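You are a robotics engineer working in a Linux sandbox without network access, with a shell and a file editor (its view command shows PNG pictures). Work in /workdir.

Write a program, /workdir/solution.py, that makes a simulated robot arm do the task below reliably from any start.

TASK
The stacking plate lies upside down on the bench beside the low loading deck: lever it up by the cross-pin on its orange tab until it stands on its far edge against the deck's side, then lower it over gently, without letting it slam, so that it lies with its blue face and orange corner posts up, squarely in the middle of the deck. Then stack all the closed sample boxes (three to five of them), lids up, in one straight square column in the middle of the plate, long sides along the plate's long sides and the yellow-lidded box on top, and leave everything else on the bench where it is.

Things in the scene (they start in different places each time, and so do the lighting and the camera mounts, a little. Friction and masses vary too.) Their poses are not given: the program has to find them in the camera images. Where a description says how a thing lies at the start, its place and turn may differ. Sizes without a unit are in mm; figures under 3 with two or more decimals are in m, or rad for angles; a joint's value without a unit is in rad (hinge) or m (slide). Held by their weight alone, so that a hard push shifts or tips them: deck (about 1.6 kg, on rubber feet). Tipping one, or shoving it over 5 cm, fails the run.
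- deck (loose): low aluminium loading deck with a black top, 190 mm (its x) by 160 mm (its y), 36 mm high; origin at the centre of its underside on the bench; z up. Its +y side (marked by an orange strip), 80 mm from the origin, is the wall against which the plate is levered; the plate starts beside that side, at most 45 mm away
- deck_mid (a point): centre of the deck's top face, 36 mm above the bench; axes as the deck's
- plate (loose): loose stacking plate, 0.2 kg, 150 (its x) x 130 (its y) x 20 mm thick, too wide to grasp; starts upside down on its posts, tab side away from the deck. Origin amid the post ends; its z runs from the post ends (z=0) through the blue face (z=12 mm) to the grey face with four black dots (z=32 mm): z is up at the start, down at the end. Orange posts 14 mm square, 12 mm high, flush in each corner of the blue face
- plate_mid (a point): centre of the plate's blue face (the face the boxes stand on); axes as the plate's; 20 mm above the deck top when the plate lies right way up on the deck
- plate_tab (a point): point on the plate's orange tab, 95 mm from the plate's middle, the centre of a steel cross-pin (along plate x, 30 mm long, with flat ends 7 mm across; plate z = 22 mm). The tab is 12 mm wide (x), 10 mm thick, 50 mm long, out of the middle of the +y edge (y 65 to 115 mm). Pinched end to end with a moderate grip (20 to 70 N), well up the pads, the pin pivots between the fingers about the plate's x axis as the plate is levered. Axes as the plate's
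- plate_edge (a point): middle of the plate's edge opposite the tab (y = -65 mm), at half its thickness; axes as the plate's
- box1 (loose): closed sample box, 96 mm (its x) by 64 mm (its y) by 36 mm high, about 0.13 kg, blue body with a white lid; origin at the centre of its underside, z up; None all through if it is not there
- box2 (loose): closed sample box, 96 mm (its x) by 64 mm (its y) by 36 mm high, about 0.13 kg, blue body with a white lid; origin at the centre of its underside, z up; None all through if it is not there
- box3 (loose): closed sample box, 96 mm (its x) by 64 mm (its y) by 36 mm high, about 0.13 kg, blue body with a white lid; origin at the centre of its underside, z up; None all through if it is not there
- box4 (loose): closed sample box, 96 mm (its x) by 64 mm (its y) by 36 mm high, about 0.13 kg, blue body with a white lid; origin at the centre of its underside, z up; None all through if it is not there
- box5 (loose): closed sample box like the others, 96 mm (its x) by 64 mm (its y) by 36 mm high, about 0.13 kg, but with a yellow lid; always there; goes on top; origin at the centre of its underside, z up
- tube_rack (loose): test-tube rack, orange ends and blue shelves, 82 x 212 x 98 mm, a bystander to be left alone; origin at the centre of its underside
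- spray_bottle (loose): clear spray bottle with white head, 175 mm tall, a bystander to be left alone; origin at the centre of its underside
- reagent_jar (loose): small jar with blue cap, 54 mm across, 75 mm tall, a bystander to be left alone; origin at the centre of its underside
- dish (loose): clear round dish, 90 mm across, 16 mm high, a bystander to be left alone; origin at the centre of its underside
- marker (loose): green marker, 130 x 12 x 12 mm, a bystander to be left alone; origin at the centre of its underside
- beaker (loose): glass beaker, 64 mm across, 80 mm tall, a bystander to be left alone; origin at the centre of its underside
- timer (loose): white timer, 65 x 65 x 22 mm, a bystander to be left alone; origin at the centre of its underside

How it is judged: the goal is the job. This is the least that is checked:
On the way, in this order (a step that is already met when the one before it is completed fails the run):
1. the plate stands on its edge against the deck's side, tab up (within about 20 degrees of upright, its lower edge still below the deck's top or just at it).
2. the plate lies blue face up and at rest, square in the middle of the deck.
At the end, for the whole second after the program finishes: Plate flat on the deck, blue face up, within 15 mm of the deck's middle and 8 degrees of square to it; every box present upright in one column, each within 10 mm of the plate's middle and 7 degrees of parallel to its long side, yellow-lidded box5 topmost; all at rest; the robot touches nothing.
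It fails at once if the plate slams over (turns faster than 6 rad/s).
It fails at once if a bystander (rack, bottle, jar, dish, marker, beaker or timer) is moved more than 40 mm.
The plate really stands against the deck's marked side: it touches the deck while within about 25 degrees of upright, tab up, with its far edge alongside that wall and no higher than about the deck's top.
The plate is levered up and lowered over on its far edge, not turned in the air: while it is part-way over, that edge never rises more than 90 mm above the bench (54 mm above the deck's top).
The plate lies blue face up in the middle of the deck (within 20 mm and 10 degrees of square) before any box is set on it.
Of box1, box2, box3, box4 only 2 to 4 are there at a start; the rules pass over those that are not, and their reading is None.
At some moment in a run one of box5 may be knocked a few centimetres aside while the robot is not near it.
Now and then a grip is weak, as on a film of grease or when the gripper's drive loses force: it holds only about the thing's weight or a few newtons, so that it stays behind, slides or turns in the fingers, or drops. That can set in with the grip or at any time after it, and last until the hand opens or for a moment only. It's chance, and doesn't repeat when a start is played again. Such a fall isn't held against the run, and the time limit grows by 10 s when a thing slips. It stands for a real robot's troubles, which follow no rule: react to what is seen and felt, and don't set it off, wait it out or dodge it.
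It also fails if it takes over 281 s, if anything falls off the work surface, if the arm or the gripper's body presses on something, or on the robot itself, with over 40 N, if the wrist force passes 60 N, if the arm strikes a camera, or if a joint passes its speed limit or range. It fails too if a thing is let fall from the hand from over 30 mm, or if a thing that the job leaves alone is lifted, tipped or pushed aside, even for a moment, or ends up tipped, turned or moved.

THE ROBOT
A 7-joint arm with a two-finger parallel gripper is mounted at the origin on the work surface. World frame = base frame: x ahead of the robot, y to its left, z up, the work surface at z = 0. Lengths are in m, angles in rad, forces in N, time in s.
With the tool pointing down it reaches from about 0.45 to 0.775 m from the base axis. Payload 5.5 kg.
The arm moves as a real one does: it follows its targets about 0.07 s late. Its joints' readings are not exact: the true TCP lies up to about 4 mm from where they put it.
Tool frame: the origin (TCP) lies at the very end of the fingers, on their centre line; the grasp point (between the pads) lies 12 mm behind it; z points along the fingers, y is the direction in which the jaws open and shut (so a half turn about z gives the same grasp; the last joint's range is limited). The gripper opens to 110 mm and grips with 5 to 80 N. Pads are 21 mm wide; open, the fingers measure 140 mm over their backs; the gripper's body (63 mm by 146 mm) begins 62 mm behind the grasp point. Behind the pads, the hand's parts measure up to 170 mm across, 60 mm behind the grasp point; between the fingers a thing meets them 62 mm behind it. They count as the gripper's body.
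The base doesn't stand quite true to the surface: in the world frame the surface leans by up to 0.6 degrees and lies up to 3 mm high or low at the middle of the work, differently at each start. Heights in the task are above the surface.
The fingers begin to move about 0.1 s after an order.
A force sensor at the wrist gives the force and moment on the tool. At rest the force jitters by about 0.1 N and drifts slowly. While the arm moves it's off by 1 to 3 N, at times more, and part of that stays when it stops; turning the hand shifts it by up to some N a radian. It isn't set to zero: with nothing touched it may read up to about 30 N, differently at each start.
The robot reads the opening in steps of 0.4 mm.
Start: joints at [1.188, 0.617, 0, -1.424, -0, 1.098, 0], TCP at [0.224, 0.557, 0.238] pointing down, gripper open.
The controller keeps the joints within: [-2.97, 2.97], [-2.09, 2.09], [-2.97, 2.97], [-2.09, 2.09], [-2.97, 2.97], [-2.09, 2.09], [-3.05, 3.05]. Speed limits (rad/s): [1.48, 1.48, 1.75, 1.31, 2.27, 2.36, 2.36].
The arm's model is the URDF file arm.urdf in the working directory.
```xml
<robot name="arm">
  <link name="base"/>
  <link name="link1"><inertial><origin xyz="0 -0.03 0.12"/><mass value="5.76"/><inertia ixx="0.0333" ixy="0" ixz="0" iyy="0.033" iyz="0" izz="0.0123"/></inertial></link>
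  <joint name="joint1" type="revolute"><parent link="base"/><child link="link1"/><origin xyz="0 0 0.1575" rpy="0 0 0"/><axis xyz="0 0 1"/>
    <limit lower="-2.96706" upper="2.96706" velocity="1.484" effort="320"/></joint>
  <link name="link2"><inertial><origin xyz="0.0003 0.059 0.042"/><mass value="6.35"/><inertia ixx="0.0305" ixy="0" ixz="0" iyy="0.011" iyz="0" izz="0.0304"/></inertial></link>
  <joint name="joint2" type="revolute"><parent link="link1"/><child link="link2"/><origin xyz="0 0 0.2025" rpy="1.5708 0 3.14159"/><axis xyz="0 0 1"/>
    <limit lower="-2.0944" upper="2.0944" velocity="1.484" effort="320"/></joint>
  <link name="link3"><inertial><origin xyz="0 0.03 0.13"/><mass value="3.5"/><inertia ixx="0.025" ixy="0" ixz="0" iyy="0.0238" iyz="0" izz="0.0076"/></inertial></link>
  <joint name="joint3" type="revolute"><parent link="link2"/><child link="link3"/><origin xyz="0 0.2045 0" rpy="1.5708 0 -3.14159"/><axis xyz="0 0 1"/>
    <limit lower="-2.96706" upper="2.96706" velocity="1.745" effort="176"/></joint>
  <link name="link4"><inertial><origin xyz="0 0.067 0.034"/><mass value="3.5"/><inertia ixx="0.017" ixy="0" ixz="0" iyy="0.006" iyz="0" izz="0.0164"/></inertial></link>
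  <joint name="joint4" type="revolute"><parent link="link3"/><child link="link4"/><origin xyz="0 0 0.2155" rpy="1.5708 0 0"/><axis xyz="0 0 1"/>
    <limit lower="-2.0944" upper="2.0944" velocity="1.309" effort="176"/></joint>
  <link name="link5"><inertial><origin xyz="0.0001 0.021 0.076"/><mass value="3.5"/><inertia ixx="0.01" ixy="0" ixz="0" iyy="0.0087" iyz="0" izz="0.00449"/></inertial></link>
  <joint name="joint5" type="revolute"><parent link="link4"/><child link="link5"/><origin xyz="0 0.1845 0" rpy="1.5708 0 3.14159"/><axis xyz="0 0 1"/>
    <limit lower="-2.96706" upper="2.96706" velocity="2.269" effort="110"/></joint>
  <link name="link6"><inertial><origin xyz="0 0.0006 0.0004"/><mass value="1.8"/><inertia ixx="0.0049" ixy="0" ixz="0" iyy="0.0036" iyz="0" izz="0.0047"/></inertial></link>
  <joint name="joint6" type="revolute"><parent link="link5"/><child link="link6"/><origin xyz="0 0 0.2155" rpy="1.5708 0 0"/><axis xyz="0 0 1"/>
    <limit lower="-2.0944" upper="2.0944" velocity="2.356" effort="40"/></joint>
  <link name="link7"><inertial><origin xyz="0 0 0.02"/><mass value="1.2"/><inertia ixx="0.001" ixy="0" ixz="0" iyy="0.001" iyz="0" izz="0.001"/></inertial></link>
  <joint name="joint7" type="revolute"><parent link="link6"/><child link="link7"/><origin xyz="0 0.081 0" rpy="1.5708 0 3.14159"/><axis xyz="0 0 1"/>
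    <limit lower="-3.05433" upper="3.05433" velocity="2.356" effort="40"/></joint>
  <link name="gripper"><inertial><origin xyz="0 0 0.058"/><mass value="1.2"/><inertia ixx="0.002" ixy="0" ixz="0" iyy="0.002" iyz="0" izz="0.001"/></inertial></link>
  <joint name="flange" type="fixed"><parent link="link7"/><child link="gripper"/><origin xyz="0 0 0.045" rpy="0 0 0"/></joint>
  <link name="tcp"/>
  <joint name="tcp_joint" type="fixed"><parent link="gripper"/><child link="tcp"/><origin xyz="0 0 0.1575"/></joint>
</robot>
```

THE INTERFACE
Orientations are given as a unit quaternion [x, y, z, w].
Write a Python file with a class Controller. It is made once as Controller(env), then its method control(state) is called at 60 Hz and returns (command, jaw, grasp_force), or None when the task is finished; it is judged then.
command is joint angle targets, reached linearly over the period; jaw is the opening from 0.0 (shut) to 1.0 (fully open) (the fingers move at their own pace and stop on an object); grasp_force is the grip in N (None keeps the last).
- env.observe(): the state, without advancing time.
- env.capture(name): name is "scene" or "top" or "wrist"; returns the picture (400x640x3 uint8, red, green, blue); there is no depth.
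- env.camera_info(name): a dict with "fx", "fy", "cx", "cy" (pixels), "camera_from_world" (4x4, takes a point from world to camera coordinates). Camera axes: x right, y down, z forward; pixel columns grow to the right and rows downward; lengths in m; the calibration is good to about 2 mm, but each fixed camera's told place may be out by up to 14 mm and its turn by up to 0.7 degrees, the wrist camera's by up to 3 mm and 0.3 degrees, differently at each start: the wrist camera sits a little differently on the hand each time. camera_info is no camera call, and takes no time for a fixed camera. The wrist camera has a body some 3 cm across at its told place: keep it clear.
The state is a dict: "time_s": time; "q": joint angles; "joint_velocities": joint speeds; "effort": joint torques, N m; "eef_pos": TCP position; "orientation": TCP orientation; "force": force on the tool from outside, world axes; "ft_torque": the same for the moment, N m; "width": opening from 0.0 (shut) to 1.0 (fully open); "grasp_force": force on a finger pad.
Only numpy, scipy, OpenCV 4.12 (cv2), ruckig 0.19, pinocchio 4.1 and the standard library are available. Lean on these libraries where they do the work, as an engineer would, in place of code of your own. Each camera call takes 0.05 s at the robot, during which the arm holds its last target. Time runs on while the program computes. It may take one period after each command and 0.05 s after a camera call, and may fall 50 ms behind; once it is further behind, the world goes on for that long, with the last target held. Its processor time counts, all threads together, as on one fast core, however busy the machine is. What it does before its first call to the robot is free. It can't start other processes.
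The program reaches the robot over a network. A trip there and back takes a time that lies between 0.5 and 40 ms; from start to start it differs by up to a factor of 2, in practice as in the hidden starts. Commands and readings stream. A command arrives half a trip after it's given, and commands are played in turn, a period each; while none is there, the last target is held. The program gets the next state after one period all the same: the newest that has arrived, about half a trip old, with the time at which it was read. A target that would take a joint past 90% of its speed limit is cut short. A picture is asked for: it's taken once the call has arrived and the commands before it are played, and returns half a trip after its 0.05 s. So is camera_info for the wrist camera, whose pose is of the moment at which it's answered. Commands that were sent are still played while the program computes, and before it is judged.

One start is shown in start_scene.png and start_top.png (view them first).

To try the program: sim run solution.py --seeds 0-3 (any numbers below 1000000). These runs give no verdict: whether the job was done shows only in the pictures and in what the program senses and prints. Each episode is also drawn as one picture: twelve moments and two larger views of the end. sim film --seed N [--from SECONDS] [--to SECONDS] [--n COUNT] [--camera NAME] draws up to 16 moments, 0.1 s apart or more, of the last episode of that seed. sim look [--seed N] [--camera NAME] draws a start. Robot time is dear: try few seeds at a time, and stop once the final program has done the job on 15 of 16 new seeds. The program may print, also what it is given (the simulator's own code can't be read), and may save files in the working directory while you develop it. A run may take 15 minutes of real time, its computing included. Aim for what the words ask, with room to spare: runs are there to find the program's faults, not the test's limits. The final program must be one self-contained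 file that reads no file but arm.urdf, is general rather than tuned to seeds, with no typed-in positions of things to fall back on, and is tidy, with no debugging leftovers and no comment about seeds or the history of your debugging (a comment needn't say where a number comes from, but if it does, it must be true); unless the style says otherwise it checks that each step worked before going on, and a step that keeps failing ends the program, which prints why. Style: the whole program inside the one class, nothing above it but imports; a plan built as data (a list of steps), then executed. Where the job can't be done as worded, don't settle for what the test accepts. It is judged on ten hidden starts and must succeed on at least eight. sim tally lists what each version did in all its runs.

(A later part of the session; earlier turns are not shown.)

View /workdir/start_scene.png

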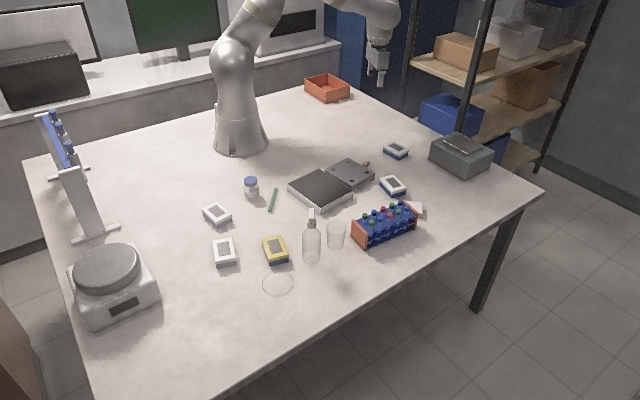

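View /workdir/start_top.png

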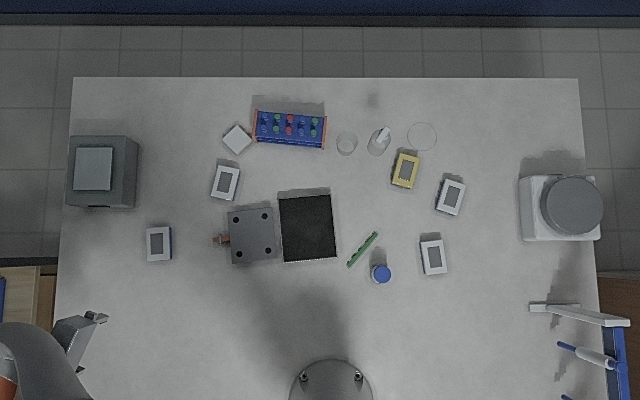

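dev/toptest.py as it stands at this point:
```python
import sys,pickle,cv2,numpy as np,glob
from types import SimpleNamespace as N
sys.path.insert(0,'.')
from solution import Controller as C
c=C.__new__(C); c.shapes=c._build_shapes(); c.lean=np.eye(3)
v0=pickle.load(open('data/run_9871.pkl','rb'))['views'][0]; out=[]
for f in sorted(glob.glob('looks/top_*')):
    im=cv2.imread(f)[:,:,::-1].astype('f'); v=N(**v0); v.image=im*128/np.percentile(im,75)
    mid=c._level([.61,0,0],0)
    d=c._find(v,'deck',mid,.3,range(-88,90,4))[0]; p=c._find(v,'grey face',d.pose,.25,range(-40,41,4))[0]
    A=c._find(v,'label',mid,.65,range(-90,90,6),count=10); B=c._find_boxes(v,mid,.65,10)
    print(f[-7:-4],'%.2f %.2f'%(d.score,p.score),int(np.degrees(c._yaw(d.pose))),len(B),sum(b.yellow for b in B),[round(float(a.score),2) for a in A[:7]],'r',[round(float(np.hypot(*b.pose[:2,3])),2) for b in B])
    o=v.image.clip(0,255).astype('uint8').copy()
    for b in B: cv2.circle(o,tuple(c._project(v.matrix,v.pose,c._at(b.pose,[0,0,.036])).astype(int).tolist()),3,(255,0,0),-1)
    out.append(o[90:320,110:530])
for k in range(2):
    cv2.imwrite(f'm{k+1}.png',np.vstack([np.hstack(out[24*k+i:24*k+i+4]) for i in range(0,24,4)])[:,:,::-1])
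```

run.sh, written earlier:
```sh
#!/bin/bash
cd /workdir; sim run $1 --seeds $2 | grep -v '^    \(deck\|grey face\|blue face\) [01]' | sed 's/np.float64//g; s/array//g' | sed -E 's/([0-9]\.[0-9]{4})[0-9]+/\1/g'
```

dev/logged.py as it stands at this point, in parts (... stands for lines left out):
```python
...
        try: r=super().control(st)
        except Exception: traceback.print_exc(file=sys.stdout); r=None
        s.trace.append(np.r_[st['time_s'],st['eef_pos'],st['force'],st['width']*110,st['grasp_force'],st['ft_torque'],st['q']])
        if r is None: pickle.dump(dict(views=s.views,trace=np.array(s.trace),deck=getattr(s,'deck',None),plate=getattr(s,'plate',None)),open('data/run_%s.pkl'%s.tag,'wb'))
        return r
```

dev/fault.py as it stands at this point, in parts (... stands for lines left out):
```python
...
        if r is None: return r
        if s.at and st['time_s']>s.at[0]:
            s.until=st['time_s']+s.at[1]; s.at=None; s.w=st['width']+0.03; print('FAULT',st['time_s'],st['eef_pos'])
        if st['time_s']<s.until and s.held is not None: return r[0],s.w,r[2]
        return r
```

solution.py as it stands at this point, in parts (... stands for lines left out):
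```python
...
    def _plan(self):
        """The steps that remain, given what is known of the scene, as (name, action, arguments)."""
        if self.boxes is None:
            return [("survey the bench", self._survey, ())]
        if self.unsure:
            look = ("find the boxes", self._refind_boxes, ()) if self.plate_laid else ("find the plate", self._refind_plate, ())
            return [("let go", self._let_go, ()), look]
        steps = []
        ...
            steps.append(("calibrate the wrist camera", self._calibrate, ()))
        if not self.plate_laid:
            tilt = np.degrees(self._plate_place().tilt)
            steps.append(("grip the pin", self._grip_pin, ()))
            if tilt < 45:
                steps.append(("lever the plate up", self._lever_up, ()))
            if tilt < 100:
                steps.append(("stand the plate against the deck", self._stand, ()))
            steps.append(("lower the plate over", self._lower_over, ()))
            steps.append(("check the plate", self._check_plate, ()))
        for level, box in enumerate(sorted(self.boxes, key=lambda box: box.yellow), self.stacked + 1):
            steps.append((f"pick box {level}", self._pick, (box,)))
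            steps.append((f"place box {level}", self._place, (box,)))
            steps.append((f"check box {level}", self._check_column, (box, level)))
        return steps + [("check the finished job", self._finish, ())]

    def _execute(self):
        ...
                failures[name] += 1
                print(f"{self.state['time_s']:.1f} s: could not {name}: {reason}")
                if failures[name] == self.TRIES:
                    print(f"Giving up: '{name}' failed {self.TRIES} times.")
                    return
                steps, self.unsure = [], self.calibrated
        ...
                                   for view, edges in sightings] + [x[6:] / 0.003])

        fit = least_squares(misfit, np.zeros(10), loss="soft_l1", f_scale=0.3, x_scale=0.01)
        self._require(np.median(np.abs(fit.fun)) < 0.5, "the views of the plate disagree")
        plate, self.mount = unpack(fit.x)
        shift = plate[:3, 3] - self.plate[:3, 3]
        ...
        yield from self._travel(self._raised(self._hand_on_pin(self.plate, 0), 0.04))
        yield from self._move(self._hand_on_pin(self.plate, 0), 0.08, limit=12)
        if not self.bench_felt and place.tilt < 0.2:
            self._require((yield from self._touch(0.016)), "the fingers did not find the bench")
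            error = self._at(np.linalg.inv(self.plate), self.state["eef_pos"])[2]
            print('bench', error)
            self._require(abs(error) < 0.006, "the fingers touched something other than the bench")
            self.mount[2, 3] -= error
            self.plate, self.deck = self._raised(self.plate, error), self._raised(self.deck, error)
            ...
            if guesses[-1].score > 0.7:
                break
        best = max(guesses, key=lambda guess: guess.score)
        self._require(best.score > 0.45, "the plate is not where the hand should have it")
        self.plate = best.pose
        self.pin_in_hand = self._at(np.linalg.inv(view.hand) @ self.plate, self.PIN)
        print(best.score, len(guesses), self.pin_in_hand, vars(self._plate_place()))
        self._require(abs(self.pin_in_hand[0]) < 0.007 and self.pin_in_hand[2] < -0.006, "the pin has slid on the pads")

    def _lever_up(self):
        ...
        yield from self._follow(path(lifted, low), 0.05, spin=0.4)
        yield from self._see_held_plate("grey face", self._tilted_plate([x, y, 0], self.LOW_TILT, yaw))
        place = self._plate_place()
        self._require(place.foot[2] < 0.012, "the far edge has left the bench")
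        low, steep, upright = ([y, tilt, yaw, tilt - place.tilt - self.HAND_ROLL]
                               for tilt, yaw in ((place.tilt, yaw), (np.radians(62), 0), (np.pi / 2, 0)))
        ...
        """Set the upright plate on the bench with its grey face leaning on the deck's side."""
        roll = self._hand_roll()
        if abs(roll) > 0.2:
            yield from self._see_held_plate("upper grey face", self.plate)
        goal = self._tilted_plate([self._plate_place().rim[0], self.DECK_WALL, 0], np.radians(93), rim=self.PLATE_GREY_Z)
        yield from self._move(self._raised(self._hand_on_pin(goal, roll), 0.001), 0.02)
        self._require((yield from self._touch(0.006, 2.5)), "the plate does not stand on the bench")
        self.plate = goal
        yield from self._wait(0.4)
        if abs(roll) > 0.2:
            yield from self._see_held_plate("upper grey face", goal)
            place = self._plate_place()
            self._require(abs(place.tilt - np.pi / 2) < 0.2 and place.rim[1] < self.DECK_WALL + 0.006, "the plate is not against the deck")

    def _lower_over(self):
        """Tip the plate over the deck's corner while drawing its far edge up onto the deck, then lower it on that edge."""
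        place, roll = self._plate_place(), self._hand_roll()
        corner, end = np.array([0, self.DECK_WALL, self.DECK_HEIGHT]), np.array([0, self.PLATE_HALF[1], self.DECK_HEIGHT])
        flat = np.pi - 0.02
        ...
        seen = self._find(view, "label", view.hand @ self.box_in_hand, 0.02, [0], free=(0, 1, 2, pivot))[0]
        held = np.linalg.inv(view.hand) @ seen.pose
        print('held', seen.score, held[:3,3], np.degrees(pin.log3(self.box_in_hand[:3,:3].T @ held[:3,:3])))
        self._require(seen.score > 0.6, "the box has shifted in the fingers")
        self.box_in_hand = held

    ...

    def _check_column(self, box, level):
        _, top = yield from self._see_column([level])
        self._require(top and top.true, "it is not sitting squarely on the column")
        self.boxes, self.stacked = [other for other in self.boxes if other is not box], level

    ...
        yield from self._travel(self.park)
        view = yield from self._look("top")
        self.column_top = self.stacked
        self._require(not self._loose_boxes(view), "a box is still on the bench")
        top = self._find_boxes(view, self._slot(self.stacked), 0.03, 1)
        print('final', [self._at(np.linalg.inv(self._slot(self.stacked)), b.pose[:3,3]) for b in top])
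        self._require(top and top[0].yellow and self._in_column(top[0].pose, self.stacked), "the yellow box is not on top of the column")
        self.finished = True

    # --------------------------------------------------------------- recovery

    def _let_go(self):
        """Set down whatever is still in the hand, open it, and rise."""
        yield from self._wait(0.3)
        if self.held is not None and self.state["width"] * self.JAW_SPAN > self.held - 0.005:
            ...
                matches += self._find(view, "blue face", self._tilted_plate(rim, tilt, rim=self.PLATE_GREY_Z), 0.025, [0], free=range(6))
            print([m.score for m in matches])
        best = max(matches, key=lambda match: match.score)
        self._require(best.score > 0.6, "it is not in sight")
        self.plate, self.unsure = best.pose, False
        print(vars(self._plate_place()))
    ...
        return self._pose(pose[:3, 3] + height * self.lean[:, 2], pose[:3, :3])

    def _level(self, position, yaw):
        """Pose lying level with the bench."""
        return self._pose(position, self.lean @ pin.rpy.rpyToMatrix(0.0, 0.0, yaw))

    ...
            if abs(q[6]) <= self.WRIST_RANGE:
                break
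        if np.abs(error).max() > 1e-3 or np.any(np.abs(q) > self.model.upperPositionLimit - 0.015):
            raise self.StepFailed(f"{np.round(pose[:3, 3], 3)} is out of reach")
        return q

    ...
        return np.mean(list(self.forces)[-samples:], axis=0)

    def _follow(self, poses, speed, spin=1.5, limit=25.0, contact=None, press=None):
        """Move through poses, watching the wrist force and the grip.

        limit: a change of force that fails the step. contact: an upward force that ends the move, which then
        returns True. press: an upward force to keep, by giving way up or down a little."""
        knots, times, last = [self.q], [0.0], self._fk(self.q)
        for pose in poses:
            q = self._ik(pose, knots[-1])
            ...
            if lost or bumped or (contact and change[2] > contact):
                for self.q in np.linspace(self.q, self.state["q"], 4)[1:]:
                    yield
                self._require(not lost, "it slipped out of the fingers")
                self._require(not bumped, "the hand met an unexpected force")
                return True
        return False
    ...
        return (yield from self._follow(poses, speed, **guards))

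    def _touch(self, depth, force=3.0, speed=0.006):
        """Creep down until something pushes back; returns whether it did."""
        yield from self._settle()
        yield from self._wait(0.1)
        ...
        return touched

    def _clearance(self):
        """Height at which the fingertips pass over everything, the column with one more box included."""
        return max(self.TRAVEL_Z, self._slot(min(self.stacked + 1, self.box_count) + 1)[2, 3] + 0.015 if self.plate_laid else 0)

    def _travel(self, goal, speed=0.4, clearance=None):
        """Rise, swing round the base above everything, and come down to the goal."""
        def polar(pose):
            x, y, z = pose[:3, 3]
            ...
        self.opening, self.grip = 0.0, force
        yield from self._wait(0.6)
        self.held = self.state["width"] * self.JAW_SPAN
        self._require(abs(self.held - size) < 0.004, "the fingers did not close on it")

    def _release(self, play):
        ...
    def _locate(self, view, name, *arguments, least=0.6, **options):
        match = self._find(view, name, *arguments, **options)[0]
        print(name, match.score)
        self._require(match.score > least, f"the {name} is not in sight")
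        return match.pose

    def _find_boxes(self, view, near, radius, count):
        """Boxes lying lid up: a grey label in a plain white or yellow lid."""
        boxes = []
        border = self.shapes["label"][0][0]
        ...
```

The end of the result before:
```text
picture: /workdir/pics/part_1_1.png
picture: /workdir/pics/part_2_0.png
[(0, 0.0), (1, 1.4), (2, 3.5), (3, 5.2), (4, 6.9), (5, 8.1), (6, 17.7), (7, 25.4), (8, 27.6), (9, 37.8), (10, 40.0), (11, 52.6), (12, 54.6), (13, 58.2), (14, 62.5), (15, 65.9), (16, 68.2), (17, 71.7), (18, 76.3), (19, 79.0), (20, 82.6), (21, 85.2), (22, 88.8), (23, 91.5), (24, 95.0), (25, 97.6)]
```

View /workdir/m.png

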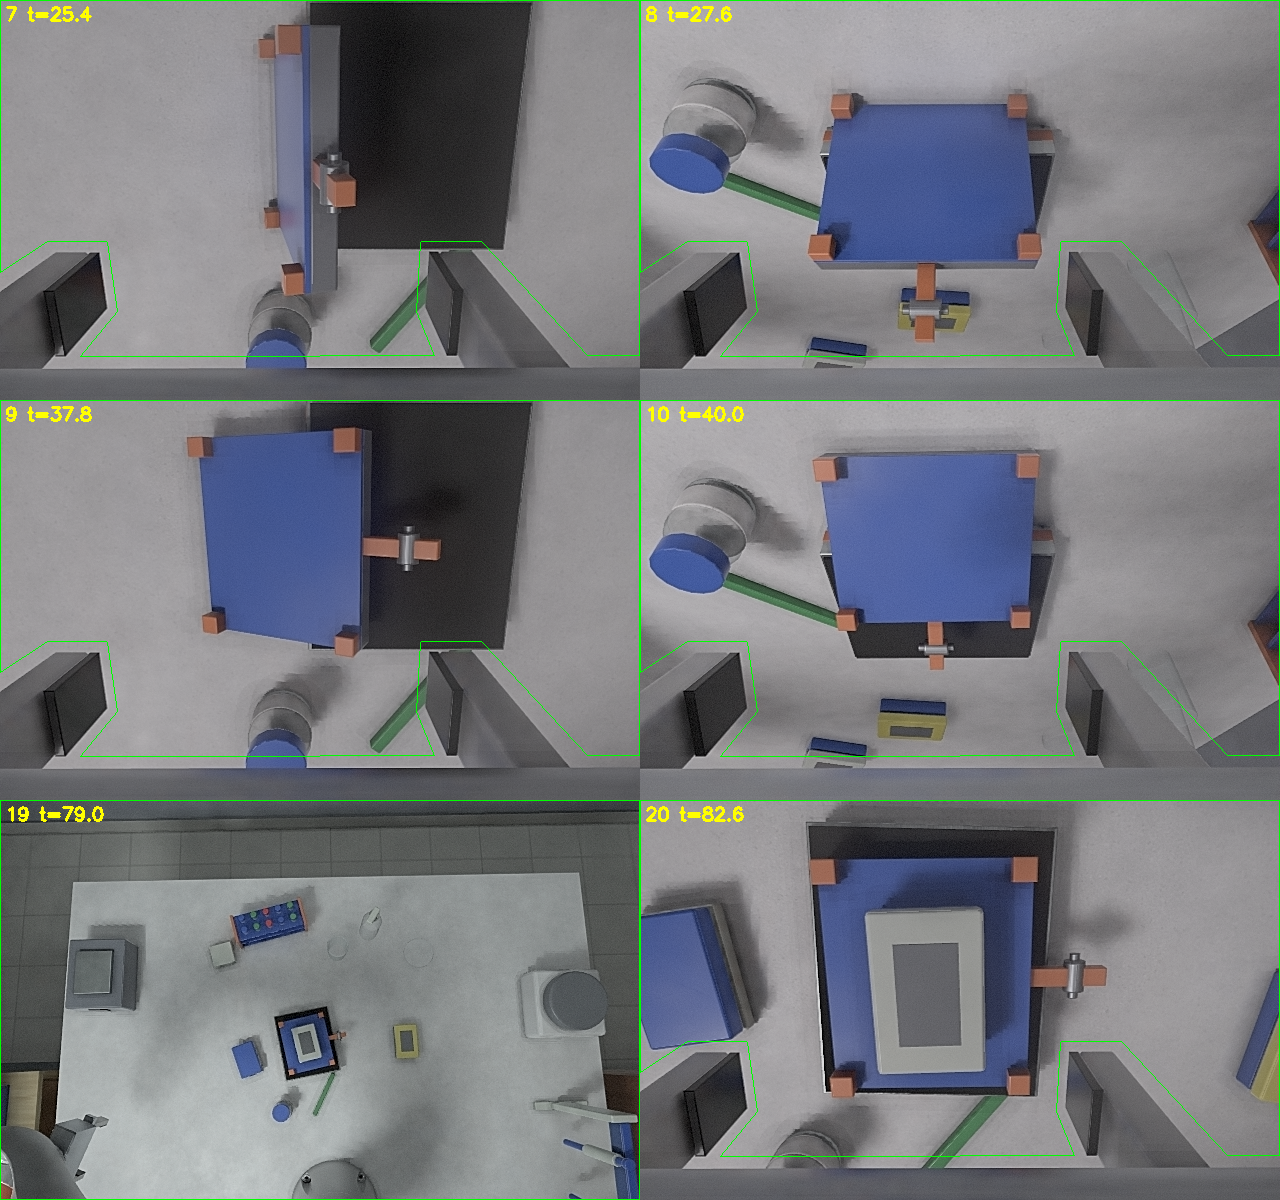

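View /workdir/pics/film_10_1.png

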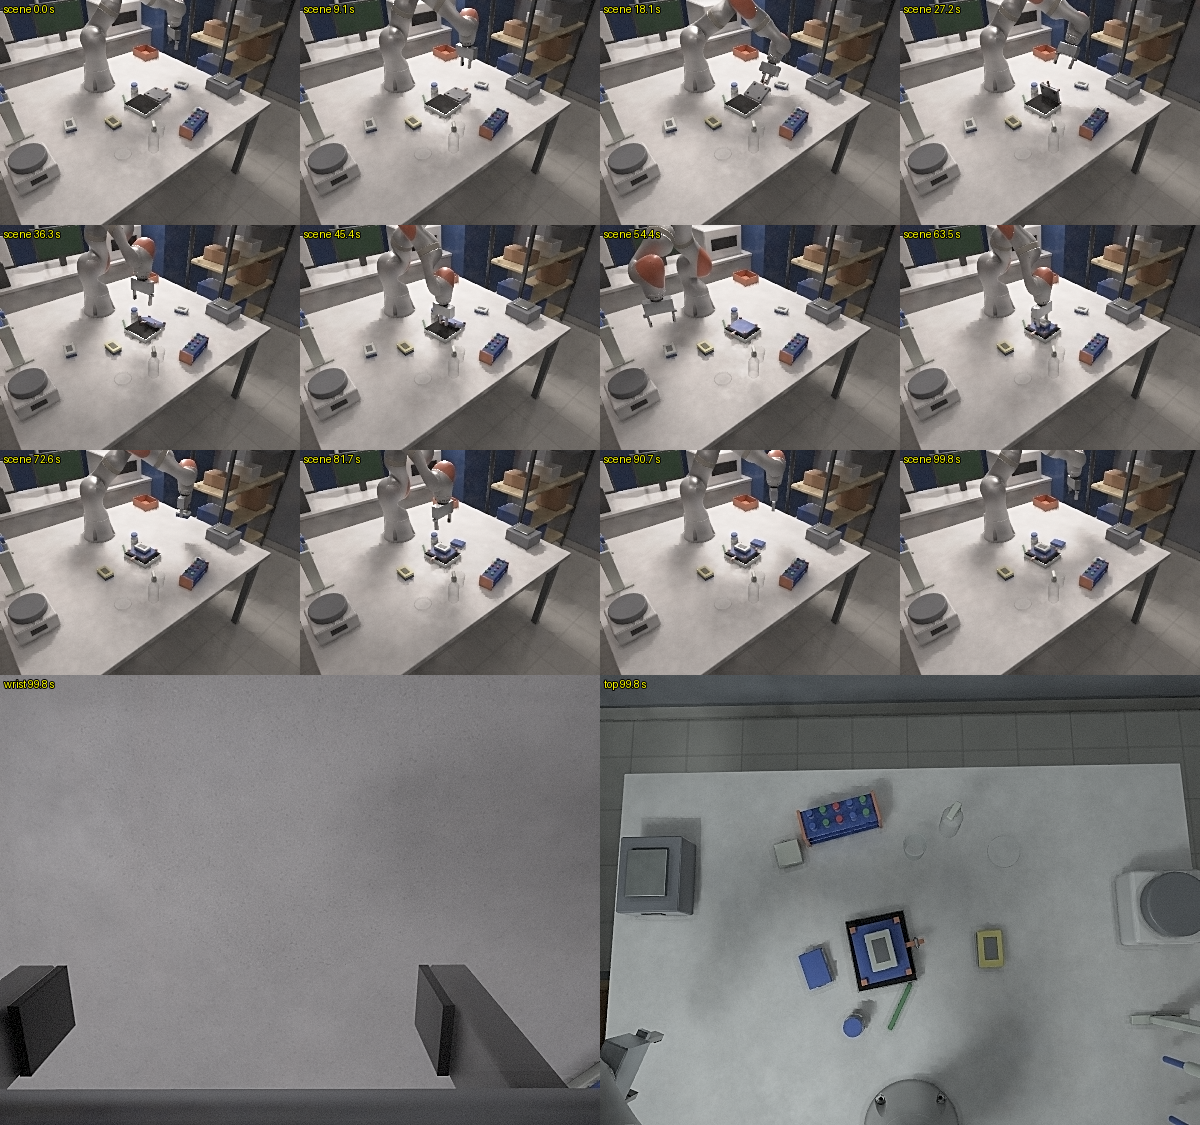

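View /workdir/pics/part_1_1.png

```bash
cd /workdir; python - <<'EOF'
import sys,pickle,cv2,numpy as np,glob
L=pickle.load(open(glob.glob('data/probe*')[0],'rb'))
D=pickle.load(open('data/run_3492.pkl','rb'))['views']; E=pickle.load(open('data/run_1578.pkl','rb'))['views']
f=lambda v:np.clip(v['image'].astype('f')*1.3,0,255).astype('uint8')
cs=[L[5][1][160:310,500:640],f(D[8])[260:400,180:360],f(D[20])[90:260,0:140],f(E[10])[250:360,210:340],L[3][1][150:300,60:220],f(D[10])[280:390,160:330]]
cs=[cv2.resize(c,(600,600),interpolation=cv2.INTER_CUBIC) for c in cs]
cv2.imwrite('m.png',np.vstack([np.hstack(cs[:3]),np.hstack(cs[3:])])[:,:,::-1])
EOF
```

View /workdir/m.png

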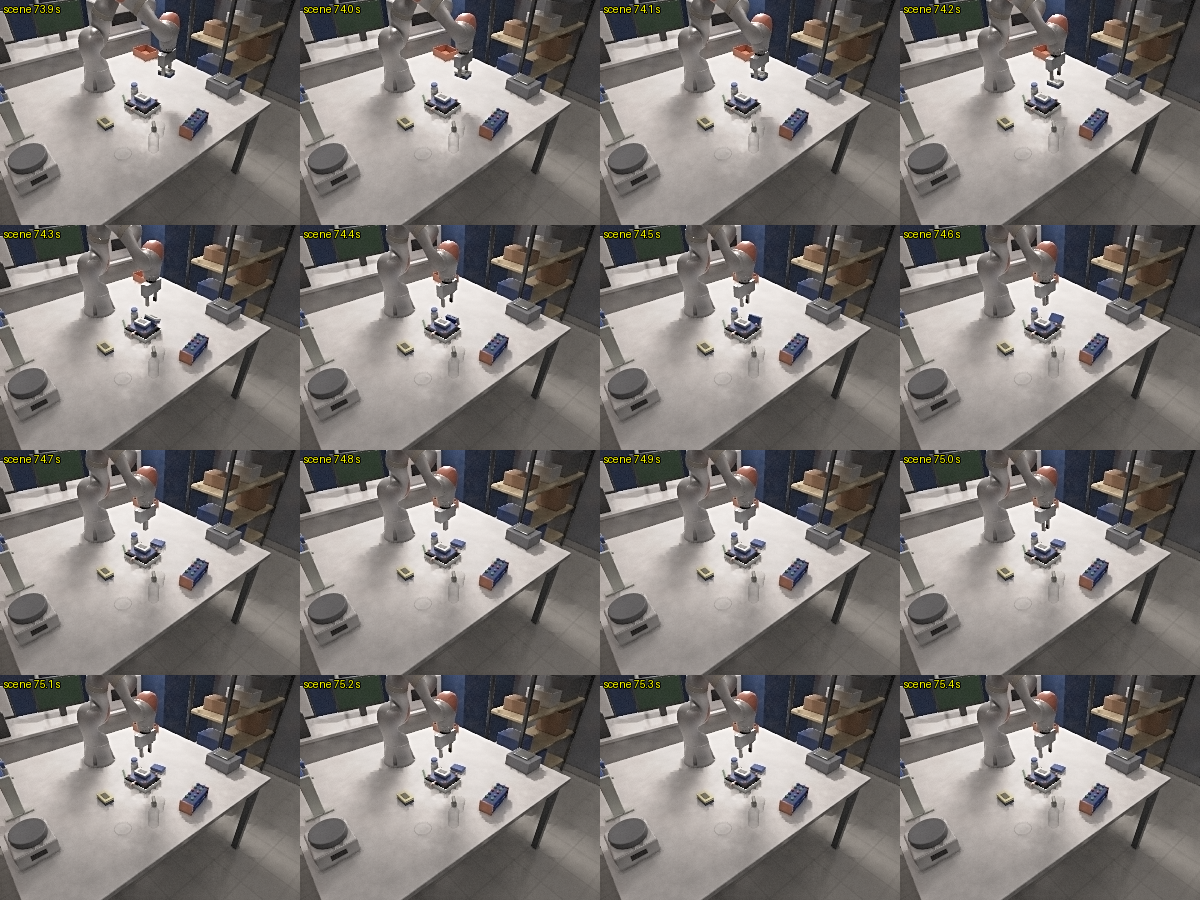

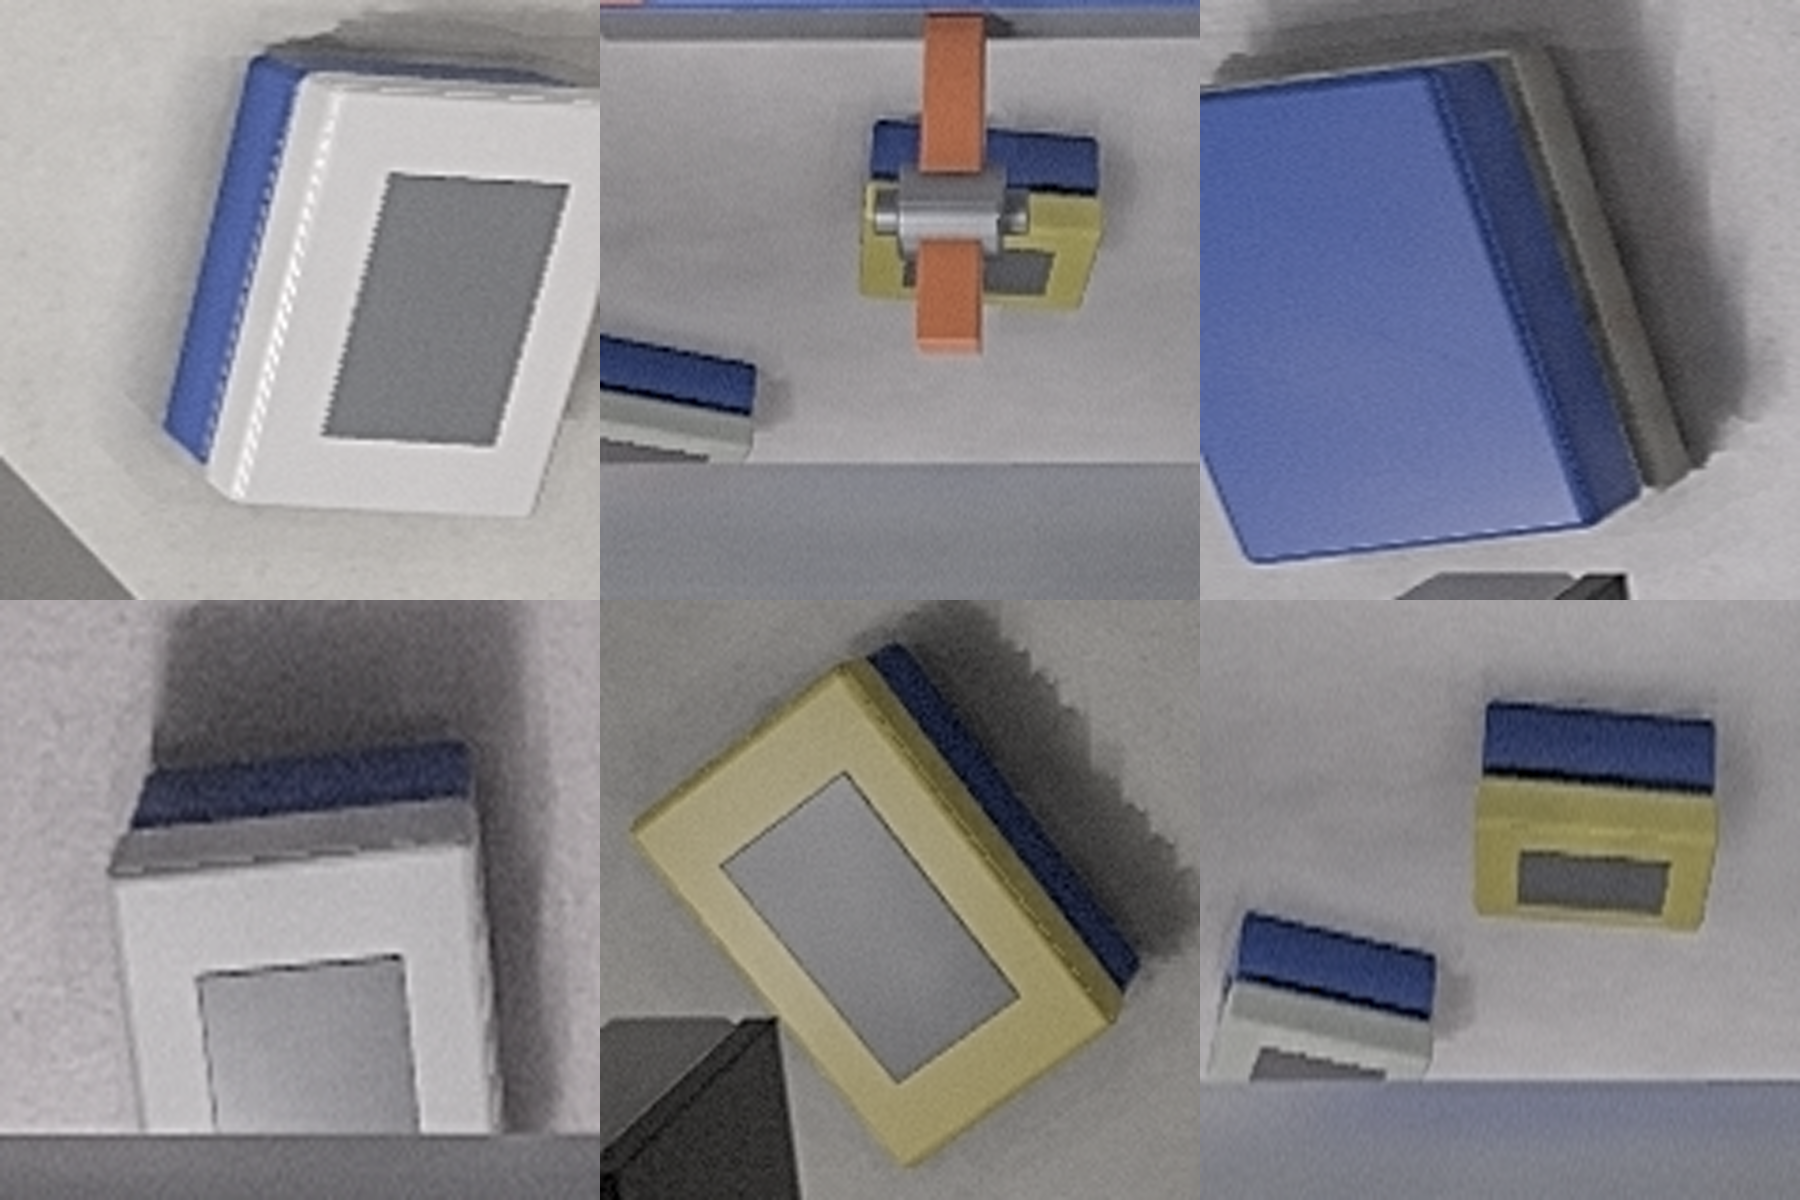

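```bash
cd /workdir; cp solution.py dev/v1.py; cat > solution.py <<'EOF'
from collections import Counter, deque
from itertools import product
from types import SimpleNamespace

import cv2
import numpy as np
import pinocchio as pin
import ruckig
from scipy.interpolate import PchipInterpolator
from scipy.optimize import least_squares, minimize


class Controller:
    """Turns the stacking plate over onto the deck and stacks the sample boxes on it.

    The job is a list of steps (_plan) run by _execute. Steps are generators that yield once per control period.
    Poses are 4x4 matrices in the world frame unless said otherwise. The plate's tilt is its turn about the
    deck's x axis: 0 upside down, pi/2 standing, pi right way up.
    """

    class StepFailed(Exception):
        """A step's check did not hold."""

    # Robot
    DT = 1 / 60
    JAW_SPAN = 0.110
    WRIST_RANGE = 2.95
    REACH = (0.45, 0.775)
    POINT_DOWN = np.diag([-1.0, 1.0, -1.0, 1.0])

    # Things
    DECK = np.array([0.190, 0.160, 0.036])
    DECK_WALL, DECK_HEIGHT = DECK[1] / 2, DECK[2]
    PLATE = np.array([0.150, 0.130, 0.032])
    PLATE_EDGE, BLUE_Z, GREY_Z = PLATE[1] / 2, 0.012, PLATE[2]
    PIN = np.array([0.0, 0.095, 0.022])
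    PIN_LENGTH, TAB_END = 0.030, 0.115
    BOX = np.array([0.096, 0.064, 0.036])
    BOX_BODY = np.array([0.093, 0.061, 0.025])

    # Handling
    TRIES = 4
    TRAVEL_Z = 0.21
    JAW_PLAY = 0.016
    PIN_GRIP, BOX_GRIP = 22.0, 40.0
    PIN_DEPTH = 0.014
    EDGE_PRESS = 3.0
    LOW_TILT, SLIDE_TILT = np.radians([25, 175])
    HAND_ROLL, END_ROLL = np.radians([35, -5])

    def __init__(self, env):
        cv2.setNumThreads(1)
        self.env = env
        self.model = pin.buildModelFromUrdf("arm.urdf")
        self.data = self.model.createData()
        self.tcp = self.model.getFrameId("tcp")
        self.shapes = self._build_shapes()

        self.state = env.observe()
        self.forces = deque([self.state["force"]], maxlen=6)
        self.q = np.array(self.state["q"], float)
        self.park = self._fk(self.q)
        self.opening, self.grip = self.JAW_SPAN, self.PIN_GRIP

        self.cameras = {name: env.camera_info(name) for name in ("top", "scene", "wrist")}
        self.fixed = {name: np.linalg.inv(self.cameras[name]["camera_from_world"]) for name in ("top", "scene")}
        self.mount = np.linalg.inv(self.cameras["wrist"]["camera_from_world"] @ self.park)
        self.lean = np.eye(3)
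        self.overviews = []

        self.deck = self.plate = self.boxes = self.stray = None
        self.box_count = self.stacked = 0
        self.held_width = self.carried = self.pin_in_hand = self.box_in_hand = None
        self.calibrated = self.bench_felt = self.plate_laid = self.unsure = self.finished = False
        self.task = self._execute()

    def control(self, state):
        self.state = state
        self.forces.append(state["force"])
        try:
            next(self.task)
        except StopIteration:
            return None
        return self.q.copy(), self.opening / self.JAW_SPAN, self.grip

    # ---------------------------------------------------------------------------------------------------- plan

    def _plan(self):
        """The steps to take next, given what is known of the scene, as (name, action, *arguments)."""
        if self.boxes is None:
            return [("survey the bench", self._survey)]
        find_boxes = ("find the boxes", self._refind_boxes)
        if self.unsure:
            return [("let go", self._let_go), find_boxes if self.plate_laid else ("find the plate", self._refind_plate)]
        if self.stray:
            rolls = round(np.arccos(np.clip(self.stray.pose[2, 2], -1, 1)) / (np.pi / 2))
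            return [("set the stray box aside", self._set_aside, self.stray),
                    *[("roll the stray box over", self._roll_box, self.stray)] * rolls,
                    find_boxes]

        steps = []
        if not self.calibrated:
            steps.append(("calibrate the cameras", self._calibrate))
        if not self.plate_laid:
            tilt = np.degrees(self._plate_place().tilt)
            steps.append(("grip the pin", self._grip_pin))
            if tilt < 45:
                steps.append(("lever the plate up", self._lever_up))
            if tilt < 100:
                steps.append(("stand the plate against the deck", self._stand))
            steps.append(("lower the plate over", self._lower_over))
            steps.append(("check the plate", self._check_plate))
        for level, box in enumerate(sorted(self.boxes, key=lambda box: box.yellow), self.stacked + 1):
            steps.append((f"pick box {level}", self._pick, box))
            steps.append((f"place box {level}", self._place, level))
            steps.append((f"check box {level}", self._check_box, box, level))
        return steps + [("check the finished job", self._finish)]

    def _execute(self):
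        """Run the plan. After a failed step, drop the rest of it and plan again from a fresh look."""
        failures, steps = Counter(), []
        while not self.finished:
            steps = steps or self._plan()
            name, action, *arguments = steps.pop(0)
            try:
                yield from action(*arguments)
            except self.StepFailed as reason:
                print(f"{self.state['time_s']:.1f} s: could not {name}: {reason}.")
                failures[name] += 1
                if failures[name] == self.TRIES:
                    print(f"Giving up: '{name}' failed {self.TRIES} times.")
                    return
                steps, self.unsure = [], self.calibrated
        print(f"Done: the plate is on the deck with {self.stacked} boxes stacked on it.")

    def _require(self, condition, reason):
        if not condition:
            raise self.StepFailed(reason)

    # --------------------------------------------------------------------------------------------- first looks

    def _survey(self):
        """Find everything roughly, from the top camera."""
        top, scene = self.overviews = [(yield from self._look("top")), (yield from self._look("scene"))]
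        self.deck = self._locate(top, "deck", self._bench_middle(), 0.3, range(-88, 90, 4), least=0.4)
        self.plate = self._locate(top, "grey face", self.deck, 0.25, range(-40, 41, 4))
        boxes = self._find_boxes(top, self._bench_middle(), 0.65, 10)
        self._require(3 <= len(boxes) <= 5 and sum(box.yellow for box in boxes) == 1,
                      "there are not three to five boxes in sight, one of them yellow")
        self.boxes, self.box_count = boxes, len(boxes)
        known = [(self.deck, self.DECK), (self.plate, self.PLATE)] + [(box.pose, self.BOX) for box in boxes]
        top.silhouettes, scene.silhouettes = self._silhouettes(top, known), self._silhouettes(scene, [])

    def _calibrate(self):
        """Turn the wrist above the plate to find the wrist camera's mount and the bench's lean.
        Then measure the deck, and line the fixed cameras up on it."""
        spot, yaw = self.plate[:3, 3] + [0, 0, self.TRAVEL_Z], self._yaw(self.plate)
        sightings = []
        for turn in (np.pi / 2, 0, -np.pi / 2):
            yield from self._travel(self._hand(spot, yaw + turn))
            view = yield from self._look()
            seen = self._locate(view, "grey face", self.plate, 0.05, range(-6, 7, 3))
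            sightings.append((view, self._edges(view, self.shapes["grey face"], seen, 2)))

        def unpack(x):
            return self._nudge(seen, x[:3], x[3:6]), self._nudge(np.eye(4), [*x[6:8], 0], [*x[8:], 0]) @ self.mount

        def misfit(x):
            plate, mount = unpack(x)
            return np.concatenate([self._misfit(view.matrix, view.hand @ mount, plate, edges)
                                   for view, edges in sightings] + [x[6:] / 0.003])

        fit = least_squares(misfit, np.zeros(10), loss="soft_l1", f_scale=0.3, x_scale=0.01)
        self._require(np.median(np.abs(fit.fun)) < 0.5, "the views of the plate disagree")
        plate, self.mount = unpack(fit.x)
        self.lean = plate[:3, :3] @ pin.rpy.rpyToMatrix(0.0, 0.0, -self._yaw(plate))
        correction = plate @ np.linalg.inv(self.plate)
        for box in self.boxes:
            box.pose = self._level(box.pose[:3, 3] + plate[:3, 3] - self.plate[:3, 3], self._yaw(box.pose))
        self.plate, self.deck = plate, correction @ self.deck

        spot = self._at(self.deck, [0, 0.02, self.TRAVEL_Z])
        yield from self._travel(self._hand(spot, self._yaw(self.deck) - np.pi / 2))
        view = yield from self._look()
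        self.deck = self._locate(view, "deck", self.deck, 0.03, range(-4, 5, 2), free=(0, 1, 5))
        for view in self.overviews:
            match = self._find(view, "deck", self.deck, 0.05, [0])[0]
            if match.score > 0.4:
                view.pose[:3, 3] += self.deck[:3, 3] - match.pose[:3, 3]
        self.calibrated = True

    # --------------------------------------------------------------------------------------------------- plate

    def _plate_place(self):
        """The plate in the deck's frame. Its far edge has two lines: foot (post ends) and rim (grey face)."""
        local = np.linalg.inv(self.deck) @ self.plate
        return SimpleNamespace(
            tilt=(np.arctan2(local[2, 1], local[2, 2]) + np.pi / 2) % (2 * np.pi) - np.pi / 2,
            yaw=self._yaw(local), middle=self._at(local, [0, 0, self.BLUE_Z]), pin=self._at(local, self.PIN),
            foot=self._at(local, [0, -self.PLATE_EDGE, 0]), rim=self._at(local, [0, -self.PLATE_EDGE, self.GREY_Z]))

    def _plate_on_foot(self, foot, tilt, yaw=0.0):
        """Plate pose with its foot at a point of the deck's frame."""
        rotation = pin.rpy.rpyToMatrix(tilt, 0.0, yaw)
        return self.deck @ self._pose(foot + rotation @ [0, self.PLATE_EDGE, 0], rotation)

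    def _plate_on_rim(self, rim, tilt, yaw=0.0):
        """Plate pose with its rim at a point of the deck's frame."""
        return self._nudge(self._plate_on_foot(rim, tilt, yaw), [0, 0, -self.GREY_Z])

    def _laid_plate(self):
        return self._plate_on_rim([0, self.PLATE_EDGE, self.DECK_HEIGHT], np.pi)

    def _plate_centred(self, distance, degrees):
        place = self._plate_place()
        return np.hypot(*place.middle[:2]) < distance and abs(place.yaw) < np.radians(degrees)

    def _hand_on_pin(self, plate, roll):
        """Hand pose that holds a plate's pin, rolled about the pin away from pointing down."""
        rotation = pin.exp3(roll * plate[:3, 0]) @ self._hand(np.zeros(3), self._yaw(plate) - np.pi / 2)[:3, :3]
        return self._pose(self._at(plate, self.PIN) - rotation @ self.pin_in_hand, rotation)

    def _hand_roll(self):
        fingers = self.deck[:3, :3].T @ self._fk(self.q)[:3, 2]
        return np.arctan2(fingers[1], -fingers[2])

    def _grip_pin(self):
        """Pinch the pin end to end. The first time, feel for the bench to fix the camera's height."""
        place = self._plate_place()
        room = place.pin[2] - (self.DECK_HEIGHT if abs(place.pin[1]) < self.DECK_WALL + 0.013 else 0)
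        self.pin_in_hand = np.array([0, 0, -min(self.PIN_DEPTH, room - 0.002)])
        self.opening = self.PIN_LENGTH + self.JAW_PLAY
        yield from self._travel(self._raised(self._hand_on_pin(self.plate, 0), 0.04))
        yield from self._move(self._hand_on_pin(self.plate, 0), 0.06, limit=12)
        if not self.bench_felt:
            self._require((yield from self._touch(0.016)), "the fingers did not find the bench")
            error = self._at(np.linalg.inv(self.plate), self.state["eef_pos"])[2]
            self._require(abs(error) < 0.006, "the fingers touched something other than the bench")
            self.mount[2, 3] -= error
            self.plate, self.deck = self._raised(self.plate, error), self._raised(self.deck, error)
            self.bench_felt = True
            yield from self._move(self._hand_on_pin(self.plate, 0), 0.05)
        yield from self._close(self.PIN_LENGTH, self.PIN_GRIP)

    def _see_held_plate(self, face, expected):
        """Measure the held plate, and where its pin sits on the pads."""
        view = yield from self._look()
        matches = []
        for swing in np.radians([0, -5, 5, -10, 10, -15, 15]):
            guess = self._nudge(self._nudge(expected, self.PIN, [swing, 0, 0]), -self.PIN)
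            matches += self._find(view, face, guess, 0.02, [0], free=range(6))
            if matches[-1].score > 0.7:
                break
        best = max(matches, key=lambda match: match.score)
        self._require(best.score > 0.45, "the plate is not where the hand should have it")
        self.plate = best.pose
        self.pin_in_hand = self._at(np.linalg.inv(view.hand) @ self.plate, self.PIN)
        self._require(abs(self.pin_in_hand[0]) < 0.007 and self.pin_in_hand[2] < -0.006, "the pin has slid on the pads")

    def _lever_up(self):
        """Raise the plate on its far edge until it is upright beside the deck's wall.

        The plate's weight overcomes the friction at the pin only while the plate is low. So the hand rolls back
        during the first part of the lift, and after that turns together with the plate."""
        place = self._plate_place()
        x, start_y, yaw = place.foot[0], place.foot[1], place.yaw
        y = self.DECK_WALL + self.GREY_Z + 0.001

        def path(first, last):
            return [self._hand_on_pin(self._plate_on_foot([x, foot_y, 0], tilt, turn), roll)
                    for foot_y, tilt, turn, roll in np.linspace(first, last, 15)[1:]]

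        lifted = [start_y, np.radians(10), yaw, 0]
        yield from self._follow(path([start_y, 0, yaw, 0], lifted), 0.05)
        yield from self._follow(path(lifted, [y, self.LOW_TILT, yaw, -self.HAND_ROLL]), 0.05, spin=0.4)
        yield from self._see_held_plate("grey face", self._plate_on_foot([x, y, 0], self.LOW_TILT, yaw))
        place = self._plate_place()
        self._require(place.foot[2] < 0.012, "the far edge has left the bench")
        low, steep, upright = ([y, tilt, turn, tilt - place.tilt - self.HAND_ROLL]
                               for tilt, turn in ((place.tilt, yaw), (np.radians(62), 0), (np.pi / 2, 0)))
        yield from self._follow(path(low, steep), 0.06)
        yield from self._follow(path(steep, upright), 0.04, press=self.EDGE_PRESS)
        yield from self._see_held_plate("upper grey face", self._plate_on_foot([x, y, 0], np.pi / 2))

    def _stand(self):
        """Stand the upright plate on the bench with its grey face leaning on the deck's side."""
        roll = self._hand_roll()
        self.plate = self._plate_on_rim([self._plate_place().rim[0], self.DECK_WALL, 0], np.radians(93))
        yield from self._move(self._raised(self._hand_on_pin(self.plate, roll), 0.001), 0.02)
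        self._require((yield from self._touch(0.006, force=2.5)), "the plate does not stand on the bench")
        yield from self._wait(0.4)
        grey_face_in_view = roll > 0.2
        if grey_face_in_view:
            yield from self._see_held_plate("upper grey face", self.plate)
            place = self._plate_place()
            self._require(abs(place.tilt - np.pi / 2) < 0.2 and place.rim[1] < self.DECK_WALL + 0.008,
                          "the plate is not against the deck")

    def _lower_over(self):
        """Tip the plate over the deck's corner while drawing its far edge up onto the deck, then lower it on
        that edge. A plate that is already flat on the deck is slid to the middle."""
        place = self._plate_place()
        corner = np.array([0, self.DECK_WALL, self.DECK_HEIGHT])
        end = np.array([0, self.PLATE_EDGE, self.DECK_HEIGHT])
        if place.tilt < np.radians(172):
            over, drawn = np.maximum(place.tilt, np.radians([135, 150]))
            overhang = np.linalg.norm((corner - place.rim)[1:]) - 0.001
            route = []
            for share, tilt in np.linspace([0, place.tilt], [1, over], 20):
                rim = corner - (1 - share) * overhang * np.array([0, np.cos(tilt), np.sin(tilt)])
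                route.append([(1 - share ** 2) * place.rim[0], *rim[1:], tilt, 0])
            corners = [[*end, drawn, 0], [*end, self.SLIDE_TILT, 0]]
        else:
            route = [[*place.rim[:2], self.DECK_HEIGHT, np.pi, place.yaw]]
            corners = [[*place.rim[:2], self.DECK_HEIGHT, self.SLIDE_TILT, place.yaw], [*end, self.SLIDE_TILT, 0]]
        for target in corners:
            route += list(np.linspace(route[-1], target, 9)[1:])
        rolls = np.linspace(self._hand_roll(), self.END_ROLL, len(route))
        yield from self._follow([self._hand_on_pin(self._plate_on_rim(rim, tilt, yaw), roll)
                                 for (*rim, tilt, yaw), roll in zip(route, rolls)], 0.05, spin=0.4)
        yield from self._touch(0.021)
        yield from self._release()

    def _check_plate(self):
        yield from self._travel(self._hand(self._at(self.deck, [-0.02, 0, self.TRAVEL_Z]), self._yaw(self.deck)))
        view = yield from self._look()
        self.plate = self._locate(view, "blue face", self._laid_plate(), 0.06, range(-12, 13, 3), free=(0, 1, 5))
        self._remeasure_deck(view)
        self._require(self._plate_centred(0.006, 3), "it is off the middle of the deck")
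        self.plate_laid = True

    def _remeasure_deck(self, view):
        match = self._find(view, "deck", self.deck, 0.02, range(-4, 5, 2), free=(0, 1, 5))[0]
        if match.score > 0.75:
            self.deck = match.pose

    # --------------------------------------------------------------------------------------------------- boxes

    def _slot(self, level):
        """Pose of a box in the column, counted from 1."""
        return self._level(self._at(self.plate, [0, 0, self.BLUE_Z - (level - 1) * self.BOX[2]]), self._yaw(self.plate))

    def _in_slot(self, pose, level):
        return level > 0 and np.linalg.norm(pose[:3, 3] - self._slot(level)[:3, 3]) < 0.015

    def _upright_frame(self, pose):
        """A box in any attitude, as a frame in the middle of its lowest face, and its size in that frame."""
        up = np.argmax(np.abs(pose[2, :3]))
        order = [axis for axis in range(3) if axis != up] + [up]
        x, z = pose[:3, order[0]], pose[:3, up] * np.sign(pose[2, up])
        origin = self._at(pose, [0, 0, self.BOX[2] / 2]) - z * self.BOX[up] / 2
        return self._pose(origin, np.c_[x, np.cross(z, x), z]), self.BOX[order]

    def _hover(self, pose, side=0.0):
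        """Hand pose from which the wrist camera looks down on a pose, optionally from one side."""
        x, y, z = pose[:3, 3]
        bearing = np.arctan2(y, x)
        radius = np.clip(np.hypot(x, y), self.REACH[0], self.REACH[1] - 0.05)
        bearing += side / radius
        return self._hand([radius * np.cos(bearing), radius * np.sin(bearing), max(self._clearance(), z + 0.12)],
                          bearing)

    def _see_box(self, box):
        """Measure a lid-up box, which may have been knocked aside, or may lie on the deck or lean on it."""
        self.opening = self.JAW_SPAN
        level = self._level(box.pose[:3, 3], self._yaw(self.deck))
        x, y, _ = self._at(np.linalg.inv(self.deck), box.pose[:3, 3]) / self.DECK
        hinge = [0, np.sign(x), 0] if abs(x) > abs(y) else [-np.sign(y), 0, 0]
        guesses = [(self._raised(level, rise), (0, 1, 2, 5)) for rise in (0, 0.02, 0.04, 0.06)]
        guesses += [(self._nudge(level, [0, 0, 0.02], slope * np.array(hinge)), range(6)) for slope in (0.35, 0.7)]
        for side in (0, 0.07):
            yield from self._travel(self._hover(box.pose, side))
            view = yield from self._look()
            for guess, free in guesses:
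                poses = [seen.pose for seen in self._find_boxes(view, guess, 0.1, 3, free)
                         if seen.yellow == box.yellow and not self._in_slot(seen.pose, self.stacked)]
                if poses:
                    box.pose = min(poses, key=lambda pose: np.linalg.norm(pose[:3, 3] - level[:3, 3]))
                    slanted = self._refine(view, "label", box.pose, range(6))
                    if slanted.score > 0.85 and slanted.pose[2, 2] < np.cos(np.radians(8)):
                        box.pose = slanted.pose
                    return True
        return False

    def _crowding(self, hand, width, box):
        """How far the hand, open for a width, would overlap the known solids or anything else that stands tall."""
        def block(*spans):
            return self._grid(*(np.linspace(*span) for span in spans))

        gap = min(width + self.JAW_PLAY, self.JAW_SPAN) / 2
        finger = block((-0.011, 0.011, 4), (gap, gap + 0.016, 4), (-0.06, 0, 4))
        body = block((-0.036, 0.036, 7), (-0.084, 0.084, 15), (-0.13, -0.072, 3))
        wrist = block((-0.05, 0.05, 4), (-0.05, 0.05, 4), (-0.3, -0.18, 4))
        camera = block((-0.02, 0.02, 4), (-0.02, 0.02, 4), (-0.015, 0.015, 2)) + self.mount[:3, 3]
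        points = self._at(hand, np.vstack([finger, finger * [1, -1, 1], body, wrist, camera]))
        solids = [(self._raised(self.deck, -1), [3, 3, 1]), (self.deck, self.DECK),
                  (self._nudge(self.plate, [0, 0, self.BLUE_Z]), self.PLATE - [0, 0, self.BLUE_Z]),
                  (self._nudge(self.plate, self.PIN - [0, 0.005, 0.007]), [self.PIN_LENGTH, 0.05, 0.014])]
        solids += [(other.pose, self.BOX) for other in self.boxes if other is not box]
        solids += [(self._slot(level + 1), self.BOX) for level in range(self.stacked)]
        overlap = 0.0
        for pose, size in solids:
            half = np.array(size) / 2
            distance = np.max(np.abs(self._at(np.linalg.inv(pose), points) - [0, 0, half[2]]) - half, axis=1)
            overlap += np.sum(np.maximum(1 - distance / 0.003, 0))
        return overlap + np.sum(self._occupied(points[2 * len(finger):]))

    def _choose_grasp(self, box):
        """The least crowded grasp from above, as (hand pose, width between the pads).
        Across the short way with the camera facing outwards is preferred."""
        frame, size = self._upright_frame(box.pose)
        options = []
        for quarter in range(4):
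            width, depth, penalty = (size[0], 0.017, 4) if quarter % 2 else (size[1], 0.024, 0)
            hand = self._nudge(frame, [0, 0, size[2] - depth], [0, 0, quarter * np.pi / 2]) @ self.POINT_DOWN
            inward = hand[:2, 0] @ hand[:2, 3] / np.linalg.norm(hand[:2, 3])
            options.append((self._crowding(hand, width, box) + penalty + 0.5 * inward, hand, width))
        return min(options, key=lambda option: option[0])[1:]

    def _take(self, box, grasp, width):
        """Grip a box and lift it just clear, first sliding it out if it lies under the plate's tab."""
        self.opening = min(width + self.JAW_PLAY, self.JAW_SPAN)
        yield from self._travel(self._nudge(grasp, [0, 0, -0.04]))
        yield from self._move(grasp, 0.06, limit=12)
        yield from self._close(width, self.BOX_GRIP)
        self.carried, self.box_in_hand = box, np.linalg.inv(grasp) @ box.pose
        lid = self._grid(*(np.linspace(-half, half, 25) for half in self.BOX[:2] / 2), [self.BOX[2]])
        x, y, z = self._at(np.linalg.inv(self.plate) @ box.pose, lid).T
        under_tab = (np.abs(x) < 0.02) & (y > self.PLATE_EDGE) & (y < self.TAB_END + 0.005) & (z > self.PIN[2])
        if under_tab.any():
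            grasp = self._pose(grasp[:3, 3] + self.plate[:3, 1] * (self.TAB_END + 0.006 - y[under_tab].min()),
                               grasp[:3, :3])
            yield from self._move(self._raised(grasp, 0.002), 0.03, limit=12)
        yield from self._move(self._raised(grasp, 0.012), 0.08)

    def _holding_at(self, pose, height):
        """Hand pose that holds the carried box at a height above a pose."""
        return self._raised(pose, height) @ np.linalg.inv(self.box_in_hand)

    def _set_down(self, pose, margin):
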